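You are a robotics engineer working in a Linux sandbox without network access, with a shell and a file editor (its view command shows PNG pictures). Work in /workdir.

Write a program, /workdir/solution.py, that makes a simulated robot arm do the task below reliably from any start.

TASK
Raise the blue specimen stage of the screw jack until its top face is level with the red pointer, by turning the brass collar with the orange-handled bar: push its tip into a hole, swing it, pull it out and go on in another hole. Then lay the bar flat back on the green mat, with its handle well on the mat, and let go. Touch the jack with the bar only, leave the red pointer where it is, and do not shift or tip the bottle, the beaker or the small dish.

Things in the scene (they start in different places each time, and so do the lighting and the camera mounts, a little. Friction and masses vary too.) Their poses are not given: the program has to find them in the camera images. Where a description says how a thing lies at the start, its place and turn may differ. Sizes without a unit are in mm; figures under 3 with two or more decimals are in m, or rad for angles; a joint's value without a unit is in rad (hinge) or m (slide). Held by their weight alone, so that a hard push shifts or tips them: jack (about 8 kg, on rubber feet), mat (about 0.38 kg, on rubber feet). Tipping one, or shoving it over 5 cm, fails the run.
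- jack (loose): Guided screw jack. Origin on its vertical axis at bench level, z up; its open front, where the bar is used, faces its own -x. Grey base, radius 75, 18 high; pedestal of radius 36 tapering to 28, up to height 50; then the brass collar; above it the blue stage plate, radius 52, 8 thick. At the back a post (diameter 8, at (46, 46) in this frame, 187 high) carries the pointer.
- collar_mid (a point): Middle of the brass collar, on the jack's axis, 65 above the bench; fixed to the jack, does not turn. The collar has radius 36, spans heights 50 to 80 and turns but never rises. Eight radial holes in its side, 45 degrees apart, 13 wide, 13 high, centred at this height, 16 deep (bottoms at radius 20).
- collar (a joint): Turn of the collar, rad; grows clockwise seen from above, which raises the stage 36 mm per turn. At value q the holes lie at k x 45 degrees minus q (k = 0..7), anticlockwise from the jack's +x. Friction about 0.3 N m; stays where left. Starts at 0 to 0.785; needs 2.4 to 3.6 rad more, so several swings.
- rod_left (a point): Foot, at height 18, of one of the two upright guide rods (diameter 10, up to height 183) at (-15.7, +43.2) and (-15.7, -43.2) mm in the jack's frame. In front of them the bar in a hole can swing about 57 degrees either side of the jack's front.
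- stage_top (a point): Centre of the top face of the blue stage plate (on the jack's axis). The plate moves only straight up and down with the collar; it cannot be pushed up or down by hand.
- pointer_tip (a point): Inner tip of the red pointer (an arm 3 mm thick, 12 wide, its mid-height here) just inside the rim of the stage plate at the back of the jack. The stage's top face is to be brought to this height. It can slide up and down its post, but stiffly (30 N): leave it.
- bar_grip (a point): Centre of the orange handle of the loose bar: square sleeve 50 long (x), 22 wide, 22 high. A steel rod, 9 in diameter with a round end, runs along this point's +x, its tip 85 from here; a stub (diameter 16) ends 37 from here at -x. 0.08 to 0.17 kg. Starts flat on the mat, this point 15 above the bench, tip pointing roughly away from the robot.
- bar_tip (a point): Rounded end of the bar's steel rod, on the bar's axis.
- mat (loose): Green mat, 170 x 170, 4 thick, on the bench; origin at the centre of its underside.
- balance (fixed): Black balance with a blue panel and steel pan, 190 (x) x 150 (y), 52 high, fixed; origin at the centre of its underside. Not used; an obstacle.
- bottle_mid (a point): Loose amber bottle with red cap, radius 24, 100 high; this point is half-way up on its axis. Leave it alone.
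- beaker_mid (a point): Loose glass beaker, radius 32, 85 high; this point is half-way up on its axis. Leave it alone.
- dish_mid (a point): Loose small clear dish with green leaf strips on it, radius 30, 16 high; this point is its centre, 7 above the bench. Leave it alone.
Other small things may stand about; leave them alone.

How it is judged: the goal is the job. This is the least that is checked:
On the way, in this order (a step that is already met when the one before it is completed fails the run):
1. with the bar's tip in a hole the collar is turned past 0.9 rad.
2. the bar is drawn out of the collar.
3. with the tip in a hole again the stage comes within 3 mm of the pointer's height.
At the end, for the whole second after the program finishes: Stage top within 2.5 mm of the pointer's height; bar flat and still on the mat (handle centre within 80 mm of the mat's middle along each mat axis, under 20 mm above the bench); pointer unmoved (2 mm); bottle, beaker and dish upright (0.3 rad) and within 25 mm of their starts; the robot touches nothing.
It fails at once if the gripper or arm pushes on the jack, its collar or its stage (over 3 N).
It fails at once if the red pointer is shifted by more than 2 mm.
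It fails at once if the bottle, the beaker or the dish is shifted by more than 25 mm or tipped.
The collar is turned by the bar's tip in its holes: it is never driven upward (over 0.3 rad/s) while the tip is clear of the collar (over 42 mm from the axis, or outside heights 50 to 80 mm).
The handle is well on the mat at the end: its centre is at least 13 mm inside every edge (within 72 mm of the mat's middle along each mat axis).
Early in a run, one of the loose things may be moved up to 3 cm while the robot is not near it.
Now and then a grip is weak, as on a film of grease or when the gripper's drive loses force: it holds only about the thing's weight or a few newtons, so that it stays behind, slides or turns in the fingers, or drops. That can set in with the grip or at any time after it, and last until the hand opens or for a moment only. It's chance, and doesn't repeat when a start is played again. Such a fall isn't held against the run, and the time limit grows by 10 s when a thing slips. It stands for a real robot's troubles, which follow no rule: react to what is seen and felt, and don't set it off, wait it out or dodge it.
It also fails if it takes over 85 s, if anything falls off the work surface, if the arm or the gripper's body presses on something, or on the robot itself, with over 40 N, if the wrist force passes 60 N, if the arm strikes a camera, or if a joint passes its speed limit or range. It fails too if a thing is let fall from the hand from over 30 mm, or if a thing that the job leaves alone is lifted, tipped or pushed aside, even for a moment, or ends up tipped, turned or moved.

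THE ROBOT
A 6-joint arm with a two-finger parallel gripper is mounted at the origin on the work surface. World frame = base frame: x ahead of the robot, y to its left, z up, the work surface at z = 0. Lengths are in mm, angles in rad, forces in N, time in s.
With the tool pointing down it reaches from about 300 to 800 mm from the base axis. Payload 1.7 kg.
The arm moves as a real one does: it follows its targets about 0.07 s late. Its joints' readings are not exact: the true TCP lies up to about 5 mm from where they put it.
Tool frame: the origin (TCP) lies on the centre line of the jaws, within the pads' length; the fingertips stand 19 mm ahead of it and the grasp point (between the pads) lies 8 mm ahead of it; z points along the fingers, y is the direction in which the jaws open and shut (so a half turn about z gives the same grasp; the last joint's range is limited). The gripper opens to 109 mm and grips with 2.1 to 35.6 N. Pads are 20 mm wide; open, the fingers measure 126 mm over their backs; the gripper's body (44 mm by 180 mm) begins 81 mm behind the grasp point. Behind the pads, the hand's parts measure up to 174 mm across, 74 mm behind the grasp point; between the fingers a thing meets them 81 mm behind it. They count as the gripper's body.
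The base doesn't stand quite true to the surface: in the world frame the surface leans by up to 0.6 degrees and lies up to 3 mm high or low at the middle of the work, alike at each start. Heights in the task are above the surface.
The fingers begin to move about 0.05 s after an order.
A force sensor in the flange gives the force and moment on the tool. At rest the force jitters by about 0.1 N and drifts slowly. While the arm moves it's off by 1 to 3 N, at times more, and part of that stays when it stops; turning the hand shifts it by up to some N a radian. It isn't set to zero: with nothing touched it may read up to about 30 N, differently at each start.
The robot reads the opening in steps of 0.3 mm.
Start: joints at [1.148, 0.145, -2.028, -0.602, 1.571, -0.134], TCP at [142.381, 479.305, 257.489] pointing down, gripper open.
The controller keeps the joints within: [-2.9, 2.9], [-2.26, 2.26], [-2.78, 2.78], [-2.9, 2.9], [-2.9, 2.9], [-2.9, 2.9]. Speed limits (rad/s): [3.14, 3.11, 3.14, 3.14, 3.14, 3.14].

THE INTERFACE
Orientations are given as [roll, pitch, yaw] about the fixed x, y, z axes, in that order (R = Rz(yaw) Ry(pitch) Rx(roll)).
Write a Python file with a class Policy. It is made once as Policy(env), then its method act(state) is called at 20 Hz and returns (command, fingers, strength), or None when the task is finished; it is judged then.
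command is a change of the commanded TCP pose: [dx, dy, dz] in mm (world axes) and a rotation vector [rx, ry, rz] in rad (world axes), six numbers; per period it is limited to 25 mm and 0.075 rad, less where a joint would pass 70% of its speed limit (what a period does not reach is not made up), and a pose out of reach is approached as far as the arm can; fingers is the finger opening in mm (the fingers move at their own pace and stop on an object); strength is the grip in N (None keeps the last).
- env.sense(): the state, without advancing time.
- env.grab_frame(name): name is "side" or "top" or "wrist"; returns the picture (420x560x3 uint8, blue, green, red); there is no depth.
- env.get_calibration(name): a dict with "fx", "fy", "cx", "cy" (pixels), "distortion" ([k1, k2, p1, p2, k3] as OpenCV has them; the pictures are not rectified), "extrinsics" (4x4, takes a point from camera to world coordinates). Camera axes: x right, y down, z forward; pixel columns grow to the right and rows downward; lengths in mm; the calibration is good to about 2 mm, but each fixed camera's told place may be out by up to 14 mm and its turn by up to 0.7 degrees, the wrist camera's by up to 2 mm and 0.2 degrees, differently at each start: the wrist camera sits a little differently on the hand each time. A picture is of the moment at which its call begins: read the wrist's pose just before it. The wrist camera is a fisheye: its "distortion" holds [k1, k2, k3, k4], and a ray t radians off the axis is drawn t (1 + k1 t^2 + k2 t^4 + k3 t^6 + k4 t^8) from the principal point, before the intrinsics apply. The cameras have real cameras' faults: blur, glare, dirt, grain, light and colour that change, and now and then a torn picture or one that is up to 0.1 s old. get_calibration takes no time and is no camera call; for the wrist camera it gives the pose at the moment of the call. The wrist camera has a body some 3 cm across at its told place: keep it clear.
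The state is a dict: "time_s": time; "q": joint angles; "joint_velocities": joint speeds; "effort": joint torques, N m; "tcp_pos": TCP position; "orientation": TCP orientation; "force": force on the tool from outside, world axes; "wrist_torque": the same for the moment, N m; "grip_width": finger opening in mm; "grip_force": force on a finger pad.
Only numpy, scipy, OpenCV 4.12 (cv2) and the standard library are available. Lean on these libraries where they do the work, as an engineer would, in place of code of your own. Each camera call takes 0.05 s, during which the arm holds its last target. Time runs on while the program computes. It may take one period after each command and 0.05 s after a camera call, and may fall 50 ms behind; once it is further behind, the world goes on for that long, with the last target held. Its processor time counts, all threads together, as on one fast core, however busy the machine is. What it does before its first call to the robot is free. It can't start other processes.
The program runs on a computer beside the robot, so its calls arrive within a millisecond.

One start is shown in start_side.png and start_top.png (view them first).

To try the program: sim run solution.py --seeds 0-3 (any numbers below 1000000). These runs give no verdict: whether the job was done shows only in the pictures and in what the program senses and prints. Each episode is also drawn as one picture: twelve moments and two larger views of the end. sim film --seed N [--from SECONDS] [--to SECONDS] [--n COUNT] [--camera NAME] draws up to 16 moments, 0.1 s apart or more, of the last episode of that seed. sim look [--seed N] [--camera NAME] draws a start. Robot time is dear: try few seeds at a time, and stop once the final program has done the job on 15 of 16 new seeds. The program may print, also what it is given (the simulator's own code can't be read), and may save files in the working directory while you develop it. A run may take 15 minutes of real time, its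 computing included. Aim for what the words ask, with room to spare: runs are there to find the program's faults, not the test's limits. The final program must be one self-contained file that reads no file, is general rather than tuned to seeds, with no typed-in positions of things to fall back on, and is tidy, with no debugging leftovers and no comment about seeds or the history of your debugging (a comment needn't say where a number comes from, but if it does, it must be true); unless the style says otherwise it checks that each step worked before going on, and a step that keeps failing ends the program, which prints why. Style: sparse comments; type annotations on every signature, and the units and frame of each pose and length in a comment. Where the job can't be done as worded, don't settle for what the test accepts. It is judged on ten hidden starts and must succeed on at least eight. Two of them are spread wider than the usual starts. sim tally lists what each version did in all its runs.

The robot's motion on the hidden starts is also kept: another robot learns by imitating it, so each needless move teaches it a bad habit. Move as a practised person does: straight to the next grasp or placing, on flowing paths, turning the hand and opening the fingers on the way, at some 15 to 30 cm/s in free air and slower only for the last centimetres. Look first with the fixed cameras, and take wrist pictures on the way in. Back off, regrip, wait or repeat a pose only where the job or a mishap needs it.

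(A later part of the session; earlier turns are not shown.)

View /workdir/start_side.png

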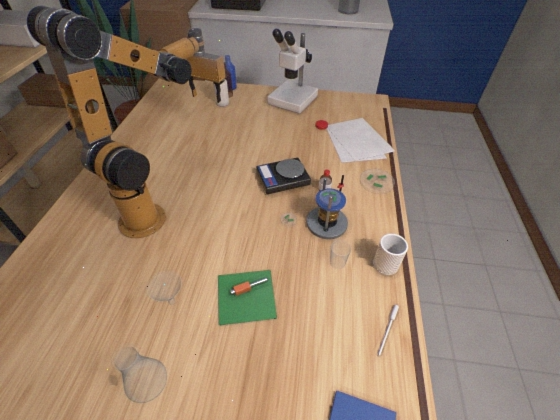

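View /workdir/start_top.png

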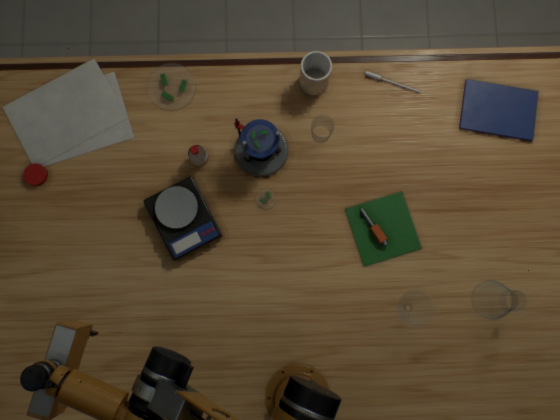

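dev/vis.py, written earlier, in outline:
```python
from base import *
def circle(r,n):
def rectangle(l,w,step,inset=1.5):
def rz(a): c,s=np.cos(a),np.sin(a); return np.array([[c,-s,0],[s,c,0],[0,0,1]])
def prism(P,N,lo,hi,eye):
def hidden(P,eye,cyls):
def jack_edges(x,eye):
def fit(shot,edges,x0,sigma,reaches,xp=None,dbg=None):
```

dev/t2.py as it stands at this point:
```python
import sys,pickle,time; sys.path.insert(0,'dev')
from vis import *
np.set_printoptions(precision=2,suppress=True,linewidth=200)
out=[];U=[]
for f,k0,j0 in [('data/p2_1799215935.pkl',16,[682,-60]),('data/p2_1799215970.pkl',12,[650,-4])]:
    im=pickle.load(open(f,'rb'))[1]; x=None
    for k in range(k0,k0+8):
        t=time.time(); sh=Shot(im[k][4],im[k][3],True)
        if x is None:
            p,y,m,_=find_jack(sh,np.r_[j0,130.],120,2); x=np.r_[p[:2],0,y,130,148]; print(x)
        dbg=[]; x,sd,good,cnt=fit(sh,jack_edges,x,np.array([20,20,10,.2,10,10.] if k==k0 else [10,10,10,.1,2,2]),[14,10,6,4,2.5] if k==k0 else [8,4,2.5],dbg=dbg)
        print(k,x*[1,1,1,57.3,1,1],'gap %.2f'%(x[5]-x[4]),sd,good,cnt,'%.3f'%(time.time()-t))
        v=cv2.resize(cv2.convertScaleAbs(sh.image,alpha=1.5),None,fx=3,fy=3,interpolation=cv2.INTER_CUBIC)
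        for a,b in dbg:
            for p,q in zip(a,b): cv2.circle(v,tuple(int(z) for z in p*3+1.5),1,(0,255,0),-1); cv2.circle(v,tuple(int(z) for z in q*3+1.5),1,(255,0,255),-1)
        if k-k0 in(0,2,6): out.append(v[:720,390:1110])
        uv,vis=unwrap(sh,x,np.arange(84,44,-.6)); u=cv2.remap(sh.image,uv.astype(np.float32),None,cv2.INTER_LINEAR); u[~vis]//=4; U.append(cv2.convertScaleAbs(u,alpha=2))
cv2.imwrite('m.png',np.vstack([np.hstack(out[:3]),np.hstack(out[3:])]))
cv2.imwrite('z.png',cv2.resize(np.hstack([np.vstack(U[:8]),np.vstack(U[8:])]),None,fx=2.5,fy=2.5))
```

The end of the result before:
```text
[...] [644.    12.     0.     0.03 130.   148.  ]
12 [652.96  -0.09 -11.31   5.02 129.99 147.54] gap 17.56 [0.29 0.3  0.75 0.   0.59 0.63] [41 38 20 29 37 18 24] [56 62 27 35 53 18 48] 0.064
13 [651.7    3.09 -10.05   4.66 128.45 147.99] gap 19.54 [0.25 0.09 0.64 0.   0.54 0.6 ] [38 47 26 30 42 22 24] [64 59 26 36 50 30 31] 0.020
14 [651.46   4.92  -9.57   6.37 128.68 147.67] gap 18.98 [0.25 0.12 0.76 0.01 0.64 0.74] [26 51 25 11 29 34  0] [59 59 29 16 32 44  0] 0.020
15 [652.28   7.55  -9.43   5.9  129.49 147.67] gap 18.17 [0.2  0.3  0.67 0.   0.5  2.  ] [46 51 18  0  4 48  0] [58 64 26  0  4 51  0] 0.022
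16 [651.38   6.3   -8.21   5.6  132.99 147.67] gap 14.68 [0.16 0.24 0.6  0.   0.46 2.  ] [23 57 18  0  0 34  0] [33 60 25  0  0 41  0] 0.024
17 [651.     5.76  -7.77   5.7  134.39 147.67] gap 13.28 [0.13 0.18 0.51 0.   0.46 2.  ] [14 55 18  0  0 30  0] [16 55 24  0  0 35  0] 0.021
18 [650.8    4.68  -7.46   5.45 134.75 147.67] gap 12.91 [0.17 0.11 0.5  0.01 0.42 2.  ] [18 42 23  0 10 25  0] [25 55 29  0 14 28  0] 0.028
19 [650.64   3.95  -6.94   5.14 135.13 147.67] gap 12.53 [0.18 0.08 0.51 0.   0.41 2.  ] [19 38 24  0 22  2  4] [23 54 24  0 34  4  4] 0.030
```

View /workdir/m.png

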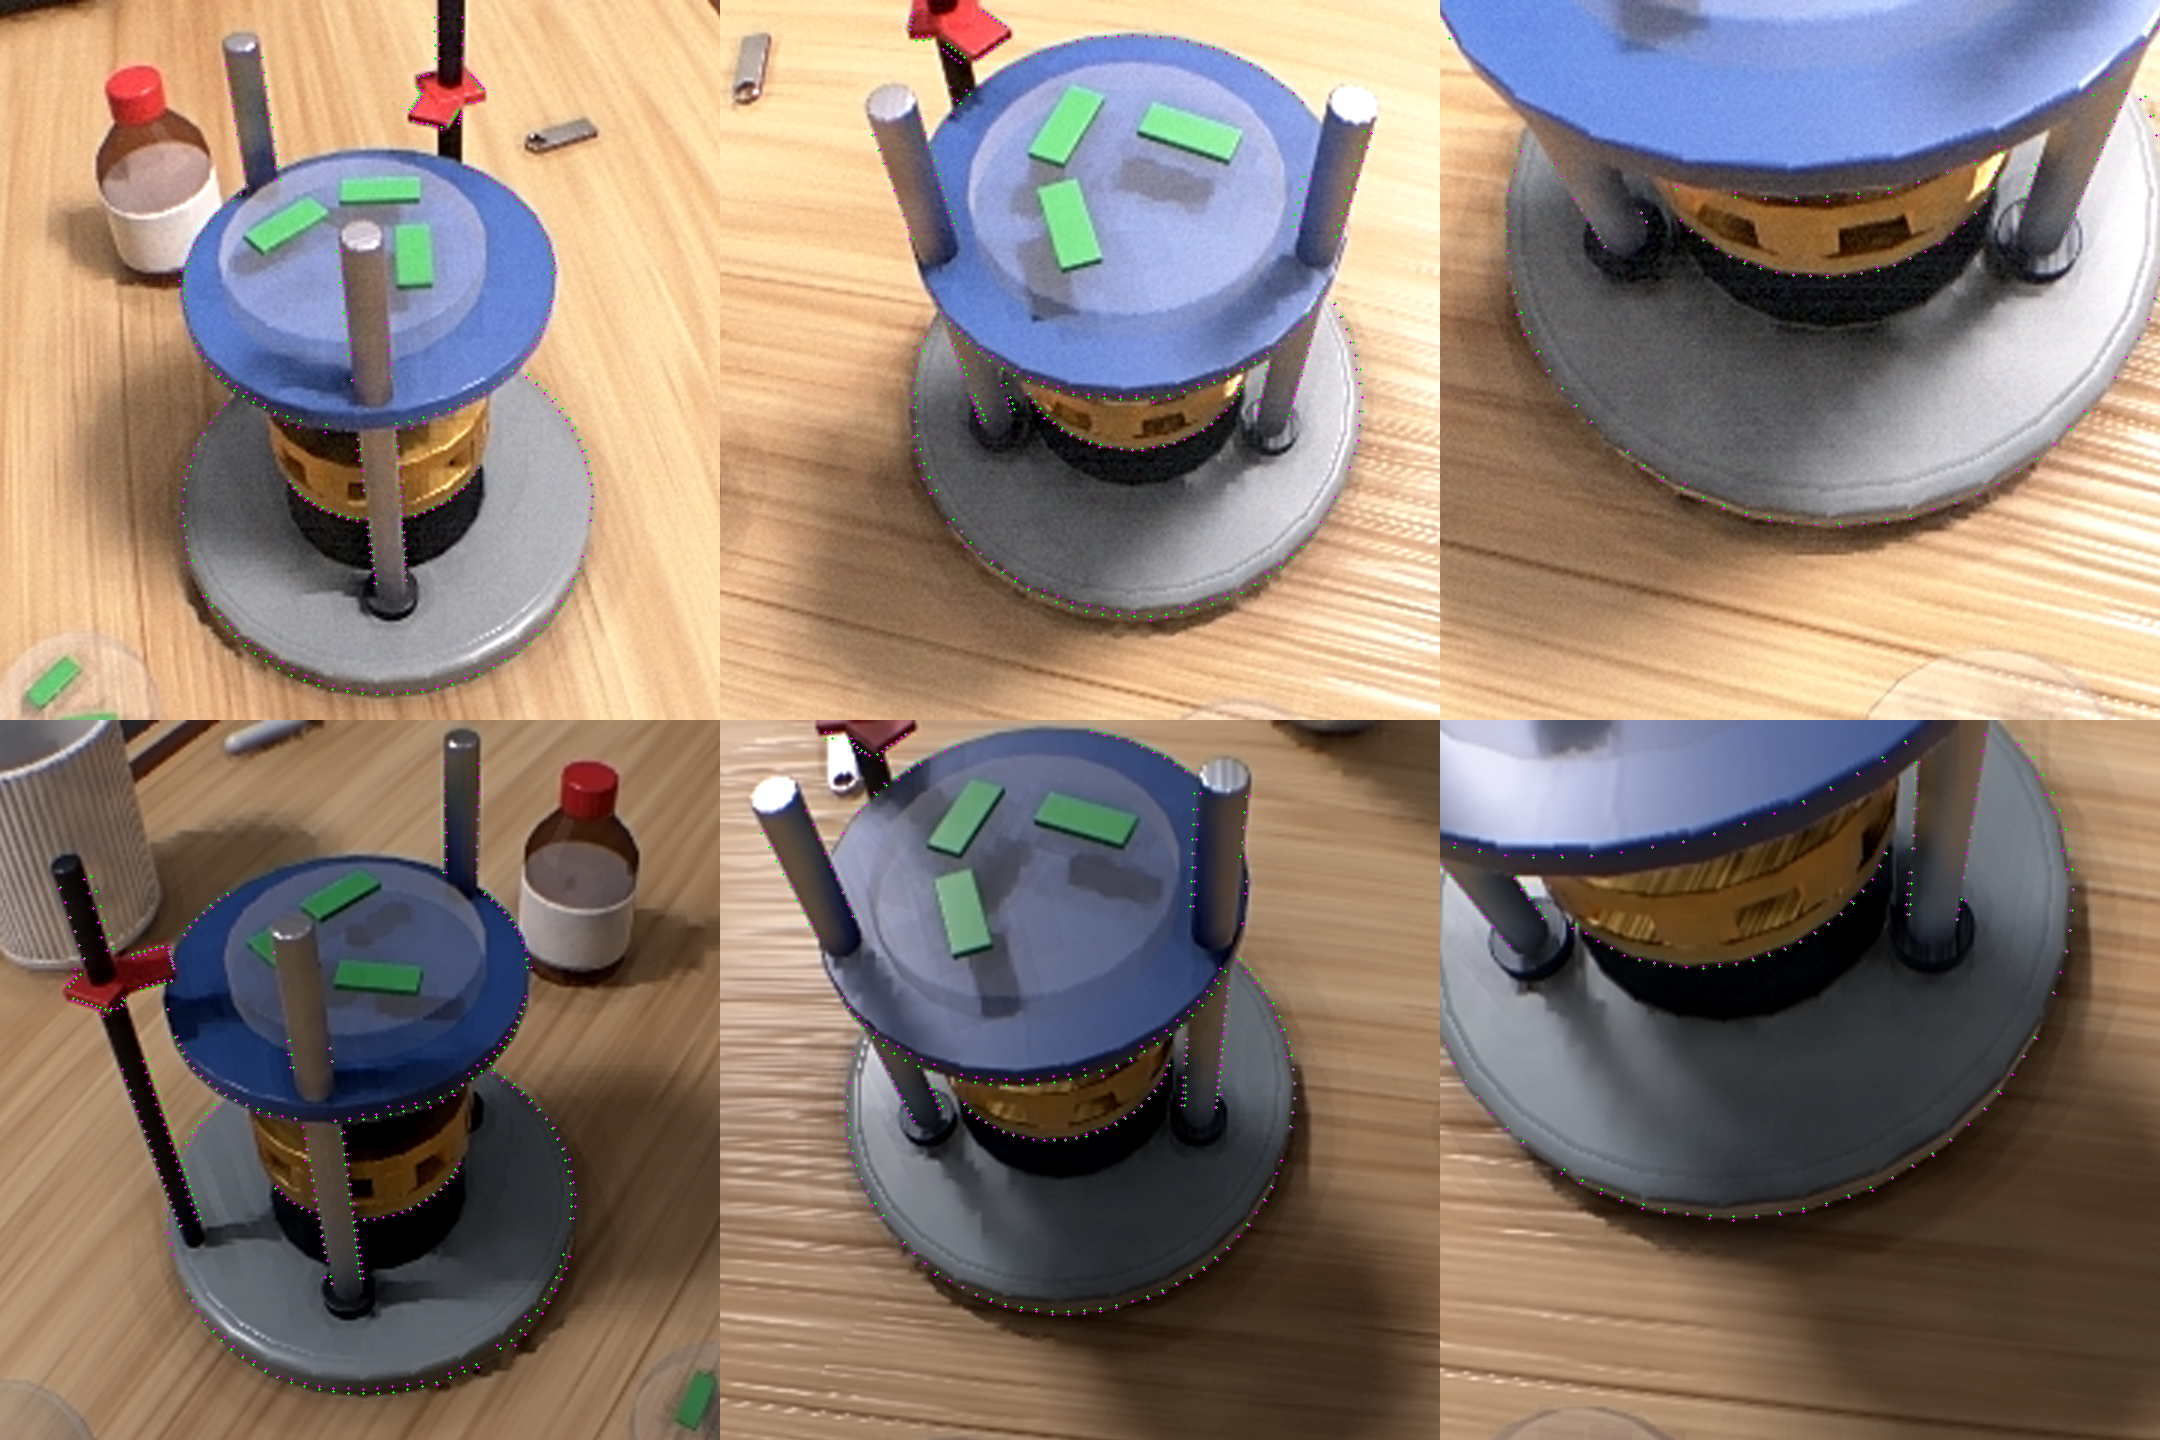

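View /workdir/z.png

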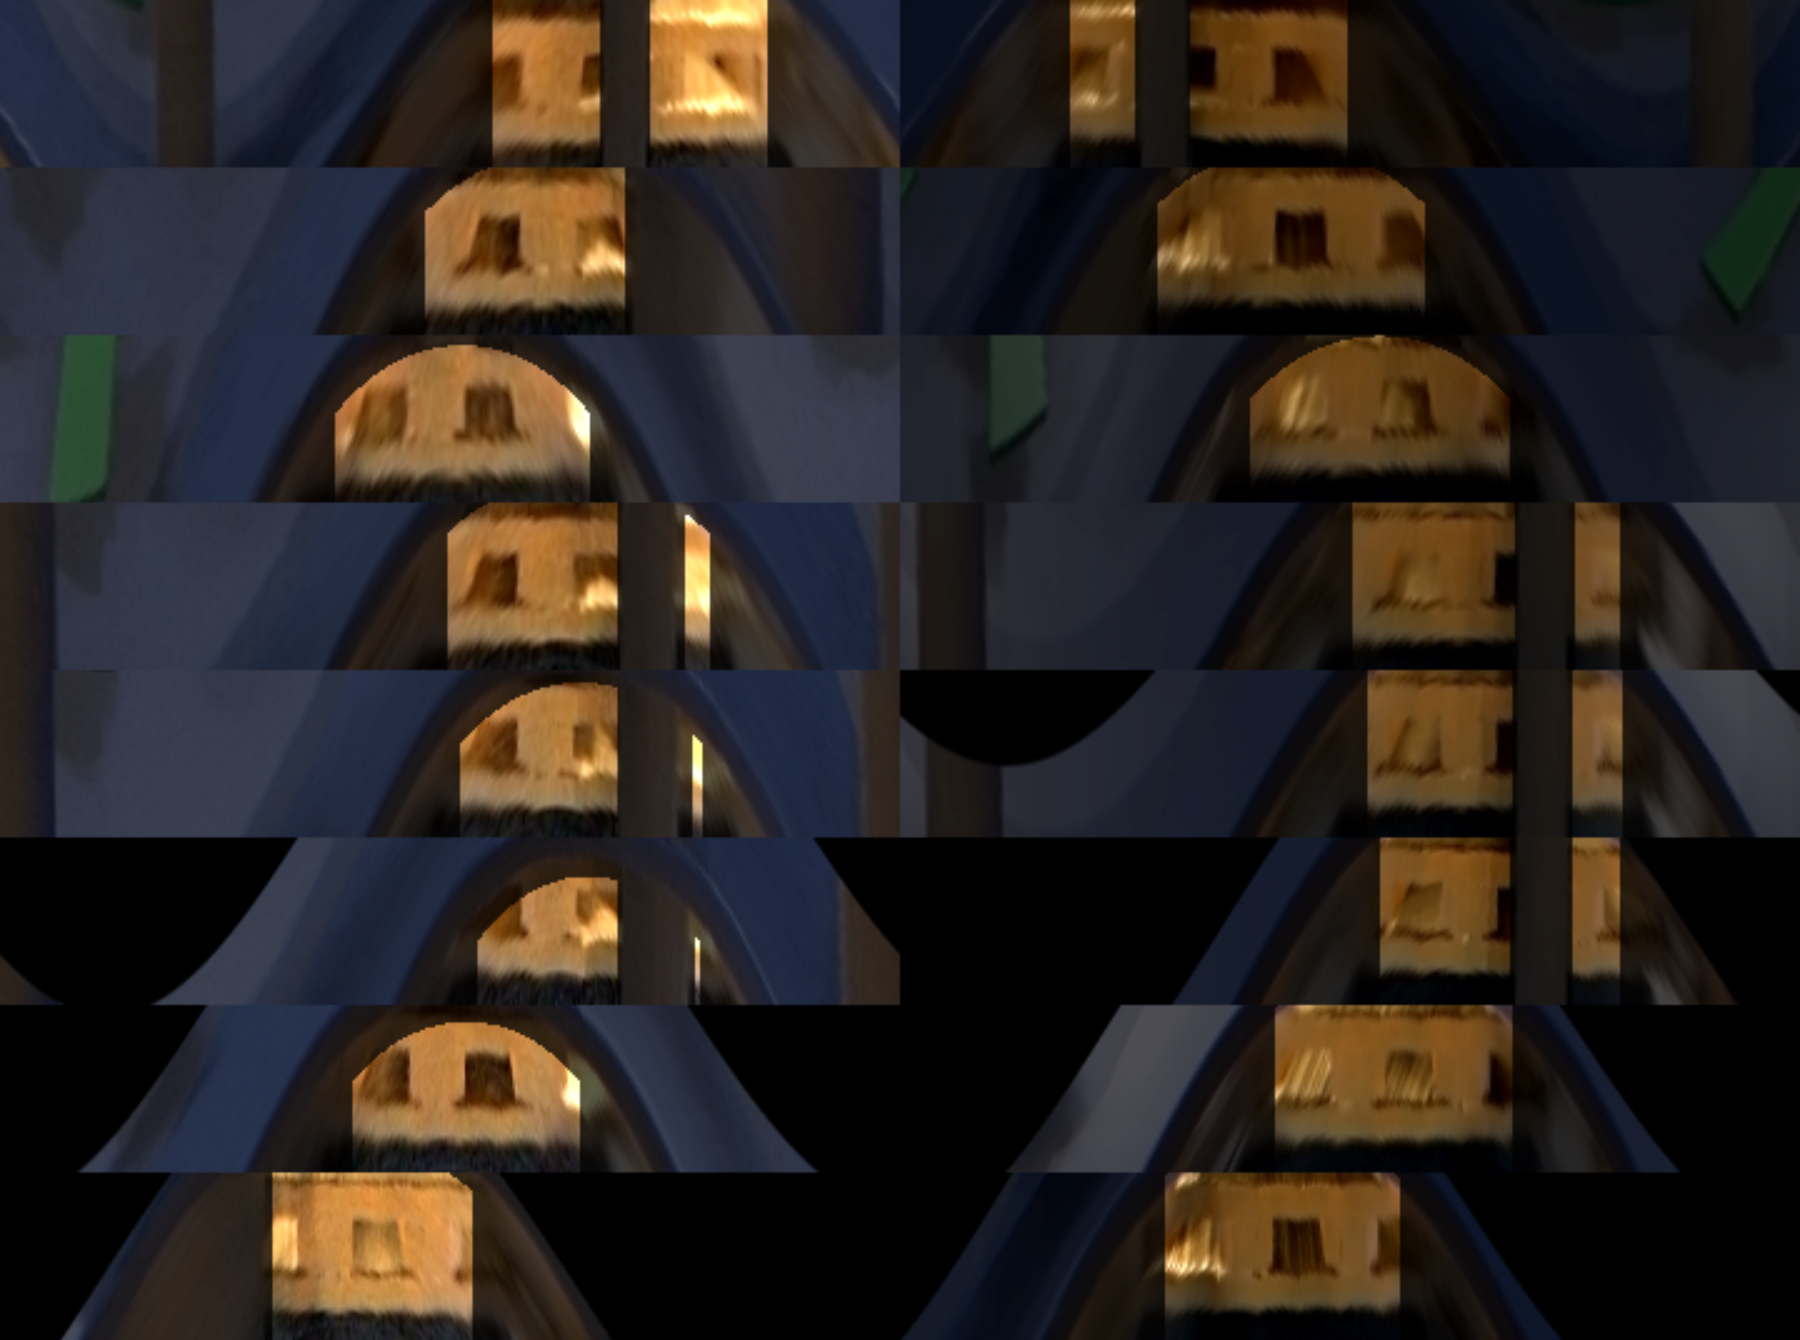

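```bash
cd /workdir; cat >> dev/vis.py <<'E'

HUES=dict(blue=[1,0,-1],green=[-.5,1,-.5],red=[0,-1,1],light=[1/3,1/3,1/3],dark=[-1/3,-1/3,-1/3])
def rot(x): return Rotation.from_euler('xyz',x[3:6]).as_matrix()
def jack_edges(x,e):
    h,p=x[6:8]; G=[]; e=e+65*UP
    fat=[(a,b,r+1.5,l,u+1) for a,b,r,l,u in RODS]; stage=(0,0,53.5,h-9,h+1); col=(0,0,37.5,18,80); ptr=(42,42,17,p-2,p+2); dish=(0,0,39,h,h+13)
    def add(P,T,ch,lift,cyl,k=True):
        k=k&~hidden(P,e,cyl); G.append((P[k]-65*UP,T[k],ch,lift))
    P,T,near=prism(*circle(PR['stage'],90),h-8,h,e); add(P,T,'blue',6,fat+[ptr,dish])
    P,T,near=prism(*circle(PR['base'],90),PR['blo'],PR['bhi'],e); add(P,T,'blue',-1,fat+[stage,col],~near)
    add(P,T,'blue' ,-1,fat,near&PR['nearbase'])
    P,T,near=prism(*circle(PR['col'],72),50,50,e); add(P,T,'light',-1,fat+[stage],near)
    P,T,near=prism(*circle(PR['ped'],72),18,18,e); add(P,T,'dark',-1,[(a,b,r+4,l,u) for a,b,r,l,u in RODS]+[stage,(0,0,37,50,80)],near)
    c=np.array([46,46,0.]); P1,N1=rectangle(PR['plate'],PR['plate'],2); P1=P1+c
    L=65-PR['tip']; P2,N2=rectangle(L,12,2); P2=(P2+[65-L/2,0,0])@rz(np.pi/4).T; N2=N2@rz(np.pi/4).T
    Q=P1@rz(np.pi/4); k1=~((Q[:,0]<65)&(np.abs(Q[:,1])<7.5)); k2=np.abs(P2-c)[:,:2].max(1)>PR['plate']/2+1
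    P,T,near=prism(np.vstack([P1[k1],P2[k2]]),np.vstack([N1[k1],N2[k2]]),p-1.5,p+1.5,e); add(P,T,'red',7,fat[:2]+[(46,46,5.5,p+1.5,187)])
    for i,(a,b,r,l,u) in enumerate(RODS):
        c=np.array([a,b,0]); s=np.cross(UP,e-c); s/=np.linalg.norm(s); z=np.arange(28,u-2,5.)
        z=z[(np.abs(z-h+4)>8)&((i<2)|(np.abs(z-p)>10))]
        P=np.vstack([c+sg*r*s+z[:,None]*UP for sg in(1,-1)]); C,N=circle(r,12); C,T,near=prism(C+c,N,u,u,e)
        add(np.vstack([P,C[~near]]),np.vstack([np.tile(UP,(len(P),1)),T[~near]]),'any',-1,[f for j,f in enumerate(fat) if j!=i]+[stage,col,ptr])
    return G
def fit(shot,edges,x0,sigma,reaches,dbg=None):
    x=x0.copy()
    if not hasattr(shot,'soft'): shot.soft=cv2.GaussianBlur(shot.image.astype(np.float32),(0,0),0.8)
    for reach in reaches:
        R=rot(x); G=edges(x,(shot.eye-x[:3])@R); A=[];b=[];cnt=[]; axes=np.array([R[:,0],heading(x[5]+np.pi/2),UP])
        for P,T,ch,lift in G:
            if len(P)==0: A.append(np.zeros((0,len(x))));b.append(np.zeros(0));cnt.append(0);continue
            Pw=P@R.T+x[:3]
            q=shot.project(np.stack([Pw,Pw+T@R.T*.5,Pw+[.5,0,0],Pw+[0,.5,0],Pw+[0,0,.5]])); uv=q[0]; d=(q[1:]-uv)*2
            n=np.c_[-d[0,:,1],d[0,:,0]]; n/=np.linalg.norm(n,axis=1,keepdims=True)
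            J=np.zeros((len(P),len(x))); J[:,:3]=(d[1:]*n).sum(2).T; J[:,3:6]=np.cross(Pw-x[:3],J[:,:3])@axes.T
            if lift>=0: J[:,lift]=J[:,2]
            s=np.arange(-reach-2,reach+2.1,.5); pts=uv[:,None]+s[None,:,None]*n[:,None]
            rgb=cv2.remap(shot.soft,pts.astype(np.float32),None,cv2.INTER_LINEAR,borderMode=cv2.BORDER_REPLICATE)
            dl=np.gradient(np.log(rgb+6),axis=1)
            g=np.linalg.norm(dl,axis=2)/1.7 if ch=='any' else -dl@HUES[ch]
            i=4+np.argmax((g*np.exp(-.5*(s/(1.2*reach))**2))[:,4:-4],1); r=np.arange(len(P)); m=g[r,i]
            win=i[:,None]+np.arange(-4,5); c=rgb[r[:,None],win]
            step=np.clip((np.diff(c,axis=1)*(c[:,-1]-c[:,0])[:,None]).sum(2),0,None)**2+1e-9
            off=s[i]+(step*np.arange(-1.75,2,.5)).sum(1)/step.sum(1)
            inside=((uv>3)&(uv<[556,325])).all(1)
            ok=inside&(m>.012)
            if ok.any(): ok&=m>.3*np.percentile(m[ok],75)
            A.append(J[ok]); b.append(off[ok]); cnt.append(inside.sum())
            if dbg is not None and reach==reaches[-1]: dbg.append((uv[ok],uv[ok]+off[ok,None]*n[ok]))
        sizes=[len(k) for k in b]; A=np.vstack(A); b=np.concatenate(b); dx=np.zeros(len(x)); sc=max(.6,reach/4); w=np.ones(len(b))
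        for it in range(8):
            H=(A.T*w)@A+np.diag(sigma**-2.); dx=np.linalg.solve(H,(A.T*w)@b+(x0-x)/sigma**2); res=b-A@dx; w=1/(1+(res/sc)**2)
        x=x+dx
    rs=np.split(res,np.cumsum(sizes)[:-1])
    good=np.array([(np.abs(r)<1.2).sum() for r in rs])
    return x,np.sqrt(np.diag(np.linalg.inv(H))),good,np.array(cnt),np.array([np.median(r) if len(r) else 0 for r in rs])
PR.update(blo=1,bhi=17,ped=35.7,nearbase=True)
E
cat > dev/t2.py <<'E'
import sys,pickle,time; sys.path.insert(0,'dev')
from vis import *
np.set_printoptions(precision=1,suppress=True,linewidth=220)
exec(sys.argv[1] if len(sys.argv)>1 else '')
out=[];U=[]
for f,k0,j0 in [('data/p2_1799215935.pkl',16,[682,-60]),('data/p2_1799215970.pkl',12,[650,-4])]:
    im=pickle.load(open(f,'rb'))[1]; x=None
    for k in range(k0,k0+8):
        t=time.time(); sh=Shot(im[k][4],im[k][3],True)
        if x is None:
            p,y,m,_=find_jack(sh,np.r_[j0,122.],120,2); x=np.r_[p[:2],57,0,0,y,129,147]; print(x)
        x[3:5]=0; hs=2 if k<k0+4 else .3
        dbg=[]; x,sd,good,cnt,med=fit(sh,jack_edges,x,np.array([20,20,10,.008,.008,.2,5,5.] if k==k0 else [10,10,10,.008,.008,.1,hs,2]),[14,10,6,4,2.5] if k==k0 else [8,4,2.5],dbg=dbg)
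        print(k,x*[1,1,1,57.3,57.3,57.3,1,1],'gap %.2f'%(x[7]-x[6]),good,cnt,med,'%.3f'%(time.time()-t))
        v=cv2.resize(cv2.convertScaleAbs(sh.image,alpha=1.5),None,fx=4,fy=4,interpolation=cv2.INTER_CUBIC)
        for a,b in dbg:
            for p,q in zip(a,b): cv2.circle(v,tuple(int(z) for z in p*4+2),2,(0,255,0),-1); cv2.circle(v,tuple(int(z) for z in q*4+2),1,(255,0,255),-1)
        if k-k0 in(0,1,6): out.append(v[:900,620:1360])
cv2.imwrite('m.png',np.vstack([np.hstack(out[:3]),np.hstack(out[3:])]))
E
python3 dev/t2.py;python3 dev/t2.py "PR['nearbase']=False"
```

View /workdir/m.png

```text
[682.  -74.   57.    0.    0.    0.2 129.  147. ]
16 [681.5 -72.1  55.9   0.9   0.   12.4 130.5 147.2] gap 16.77 [58 30 22 20 25 30 20 36  6] [68 30 35 27 25 35 24 58  6] [ 0.2 -0.3  0.1 -0.5 -0.1  0.3 -0.7 -0.   0.2] 0.201
17 [681.6 -73.2  55.6   1.   -0.2  12.5 130.2 146.4] gap 16.27 [64 28  9 21 20 19 20 48  0] [75 28 31 21 20 19 24 57  0] [ 0.1 -0.3 -1.5 -0.1  0.   0.  -0.3  0.1  0. ] 0.088
18 [681.3 -74.5  55.    0.7  -0.3  12.7 130.  146.4] gap 16.45 [48 21 10 26 29 25 32 40  2] [65 27 30 26 30 27 41 45  2] [-0.3 -0.4 -1.5 -0.1 -0.   0.3 -0.5  0.4  0.6] 0.053
19 [681.7 -72.9  55.6   1.   -0.2  12.8 130.4 146.4] gap 16.04 [57 28  6 19 22  0 12 40  0] [69 28 32 25 22  0 12 57  0] [ 0.2 -0.3 -1.5 -0.1  0.1  0.  -0.1  0.   0. ] 0.048
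20 [681.4 -73.9  56.4   1.   -0.1  12.7 130.4 146.4] gap 16.02 [33 29 15 18 20  0  0 37  0] [43 29 26 20 20  0  0 49  0] [ 0.2 -0.2 -0.7 -0.  -0.   0.   0.   0.   0. ] 0.049
21 [681.3 -74.1  57.6   0.1   0.6  13.3 130.7 146.4] gap 15.77 [21 30 15 14 11  0  0 24  0] [31 31 21 17 16  0  0 38  0] [ 0.  -0.2 -0.5  0.7 -0.7  0.   0.  -0.   0. ] 0.047
22 [681.  -75.5  58.5   0.6   0.9  15.2 130.9 146.4] gap 15.48 [24 21 17 21 24  0 14 22  0] [29 31 23 28 28  0 17 22  0] [-0.1 -0.8  0.1  0.5 -0.8  0.  -0.2  0.6  0. ] 0.046
23 [681.  -76.   56.5  -0.   -0.3  12.6 130.8 146.4] gap 15.57 [14 25  6 18 20  0 27  0 16] [15 28 25 21 20  0 32  0 16] [ 0.  -0.  -1.5 -0.3  0.3  0.  -0.1  0.  -0.3] 0.046
[650.    4.   57.    0.    0.    0.1 129.  147. ]
12 [651.1   1.8  57.8   0.1   0.4   5.2 127.8 145.9] gap 18.13 [51 23 29 19 25 29 32 25 54] [55 27 35 27 25 35 60 26 54] [-0.1 -0.9  0.2 -0.3 -0.2  0.5  0.   0.3 -0.2] 0.087
13 [651.3   3.1  57.   -0.1   0.1   5.1 127.7 146.1] gap 18.42 [51 25 17 26 24 36 47 24 33] [62 26 33 26 24 36 56 29 35] [ 0.  -0.7 -1.1 -0.2  0.1  0.  -0.1 -0.  -0.1] 0.037
14 [651.2   5.   57.3   0.3   0.4   6.6 127.6 145.3] gap 17.75 [43 22 29 23 28 10 41 39  0] [57 26 32 29 28 16 42 52  1] [-0.2 -0.4  0.4 -0.2 -0.1  0.1 -0.1  0.1  1.9] 0.038
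15 [652.    7.5  56.5   0.3   0.2   5.7 128.1 145.3] gap 17.21 [45 28 22 18 25  0  5 53  0] [58 28 34 26 25  0  5 59  0] [-0.1 -0.   0.4 -0.3 -0.1  0.   0.2 -0.   0. ] 0.039
16 [651.7   6.7  58.3  -0.8   1.1   5.6 128.4 145.3] gap 16.91 [25 29 28 18 22  0  0 32  0] [32 30 31 25 22  0  0 39  0] [-0.1 -0.3 -0.   0.7 -0.3  0.   0.  -0.1  0. ] 0.039
17 [651.8   6.7  57.6  -1.    1.    5.4 128.7 145.3] gap 16.62 [12 27 27 14 21  0  0 25  0] [16 28 27 24 21  0  0 33  0] [-0.3 -0.2  0.1  0.9 -0.4  0.   0.  -0.   0. ] 0.035
18 [652.    5.1  57.3   0.    1.7   7.4 129.1 145.3] gap 16.25 [21 26 26 23 26  0 14 25  0] [25 29 26 29 26  0 15 26  0] [-0.1 -0.4  0.1  0.7 -0.4  0.   0.1  0.1  0. ] 0.036
19 [651.4   3.9  56.7  -0.   -0.    5.  129.  145.3] gap 16.34 [18 28  7 24 22  0 24  2  2] [26 29 25 24 22  0 35  2  2] [ 0.  -0.2  1.4 -0.5 -0.   0.  -0.1  0.5 -0.6] 0.037
[682.  -74.   57.    0.    0.    0.2 129.  147. ]
16 [681.6 -71.9  55.9   1.   -0.   12.4 130.3 147.1] gap 16.77 [60 30  0 20 25 30 20 38  6] [68 30  0 27 25 35 24 58  6] [ 0.2 -0.2  0.  -0.4 -0.1  0.3 -0.7 -0.   0.2] 0.106
17 [681.5 -73.4  56.    0.8  -0.1  12.4 129.9 146.2] gap 16.30 [62 28  0 21 20 19 20 47  0] [74 28  0 21 20 19 24 56  0] [ 0.1 -0.4  0.  -0.1 -0.1  0.  -0.1 -0.1  0. ] 0.039
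18 [681.  -74.6  55.7   0.7  -0.1  12.8 129.4 145.9] gap 16.44 [43 22  0 25 29 25 31 38  1] [65 27  0 26 30 27 41 45  1] [-0.2 -0.4  0.  -0.2 -0.2  0.3 -0.5  0.2  0.7] 0.048
19 [681.6 -73.2  55.9   0.9  -0.2  12.7 130.2 145.9] gap 15.64 [59 28  0 18 22  0 11 44  0] [69 28  0 25 22  0 11 57  0] [ 0.2 -0.3  0.  -0.3 -0.1  0.   0.1 -0.   0. ] 0.042
20 [681.4 -74.1  56.7   0.9   0.   12.6 130.2 145.9] gap 15.63 [32 29  0 18 20  0  0 36  0] [43 29  0 20 20  0  0 49  0] [ 0.2 -0.2  0.  -0.2 -0.2  0.   0.   0.   0. ] 0.042
21 [681.3 -74.2  57.5   0.    0.7  13.2 130.5 145.9] gap 15.40 [18 29  0 15 11  0  0 23  0] [31 30  0 17 16  0  0 38  0] [ 0.2 -0.2  0.   0.5 -0.9  0.   0.  -0.1  0. ] 0.048
22 [681.2 -75.5  58.7   0.6   0.9  15.6 130.8 145.9] gap 15.12 [24 21  0 16 27  0 14 20  0] [29 30  0 28 28  0 17 21  0] [-0.2 -0.8  0.   0.9 -0.5  0.  -0.2  0.7  0. ] 0.043
23 [680.8 -76.   56.8   0.1  -0.3  12.6 130.6 145.9] gap 15.25 [14 25  0 18 20  0 27  0 16] [15 27  0 21 20  0 32  0 16] [ 0.2 -0.2  0.  -0.5  0.1  0.  -0.   0.  -0.1] 0.034
[650.    4.   57.    0.    0.    0.1 129.  147. ]
12 [651.3   1.7  57.8   0.1   0.3   5.2 127.9 146. ] gap 18.12 [52 20  0 19 25 29 30 25 54] [56 26  0 27 25 35 60 26 54] [-0.1 -0.7  0.  -0.2 -0.1  0.5  0.   0.3 -0.1] 0.086
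13 [651.4   3.2  56.9  -0.   -0.    5.1 127.7 146.1] gap 18.39 [52 24  0 26 24 36 47 24 33] [63 26  0 26 24 36 56 29 35] [ 0.  -0.8  0.  -0.2  0.1  0.  -0.1 -0.  -0. ] 0.035
14 [651.5   5.1  56.7   0.4   0.3   7.  127.9 145.6] gap 17.70 [40 23  0 23 28  9 39 40  0] [56 26  0 29 28 17 42 52  0] [-0.3 -0.3  0.  -0.1  0.  -0.  -0.1  0.1  0. ] 0.033
15 [652.1   7.7  56.2   0.3   0.2   5.8 128.3 145.6] gap 17.34 [48 27  0 18 25  0  5 53  0] [59 28  0 26 25  0  5 59  0] [-0.  -0.1  0.  -0.2  0.1  0.   0.2 -0.   0. ] 0.037
16 [651.8   6.8  58.2  -0.7   1.    5.5 128.5 145.6] gap 17.04 [26 29  0 16 22  0  0 32  0] [33 30  0 25 22  0  0 40  0] [-0.1 -0.2  0.   0.8 -0.2  0.   0.  -0.1  0. ] 0.038
17 [651.9   6.8  57.5  -0.9   0.9   5.3 128.8 145.6] gap 16.77 [11 27  0  9 21  0  0 26  0] [16 28  0 24 21  0  0 33  0] [-0.3 -0.2  0.   1.2 -0.2  0.   0.  -0.   0. ] 0.035
18 [652.1   5.2  57.1   0.    1.6   7.6 129.2 145.6] gap 16.39 [20 27  0 20 26  0 15 23  0] [25 29  0 29 26  0 15 26  0] [-0.3 -0.4  0.   0.9 -0.1  0.   0.2  0.2  0. ] 0.037
19 [651.5   3.9  56.5  -0.1  -0.1   5.  129.1 145.6] gap 16.47 [18 28  0 24 22  0 21  2  2] [26 29  0 24 22  0 33  2  2] [ 0.1 -0.1  0.  -0.4  0.1  0.  -0.1  0.7 -0.7] 0.035
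```

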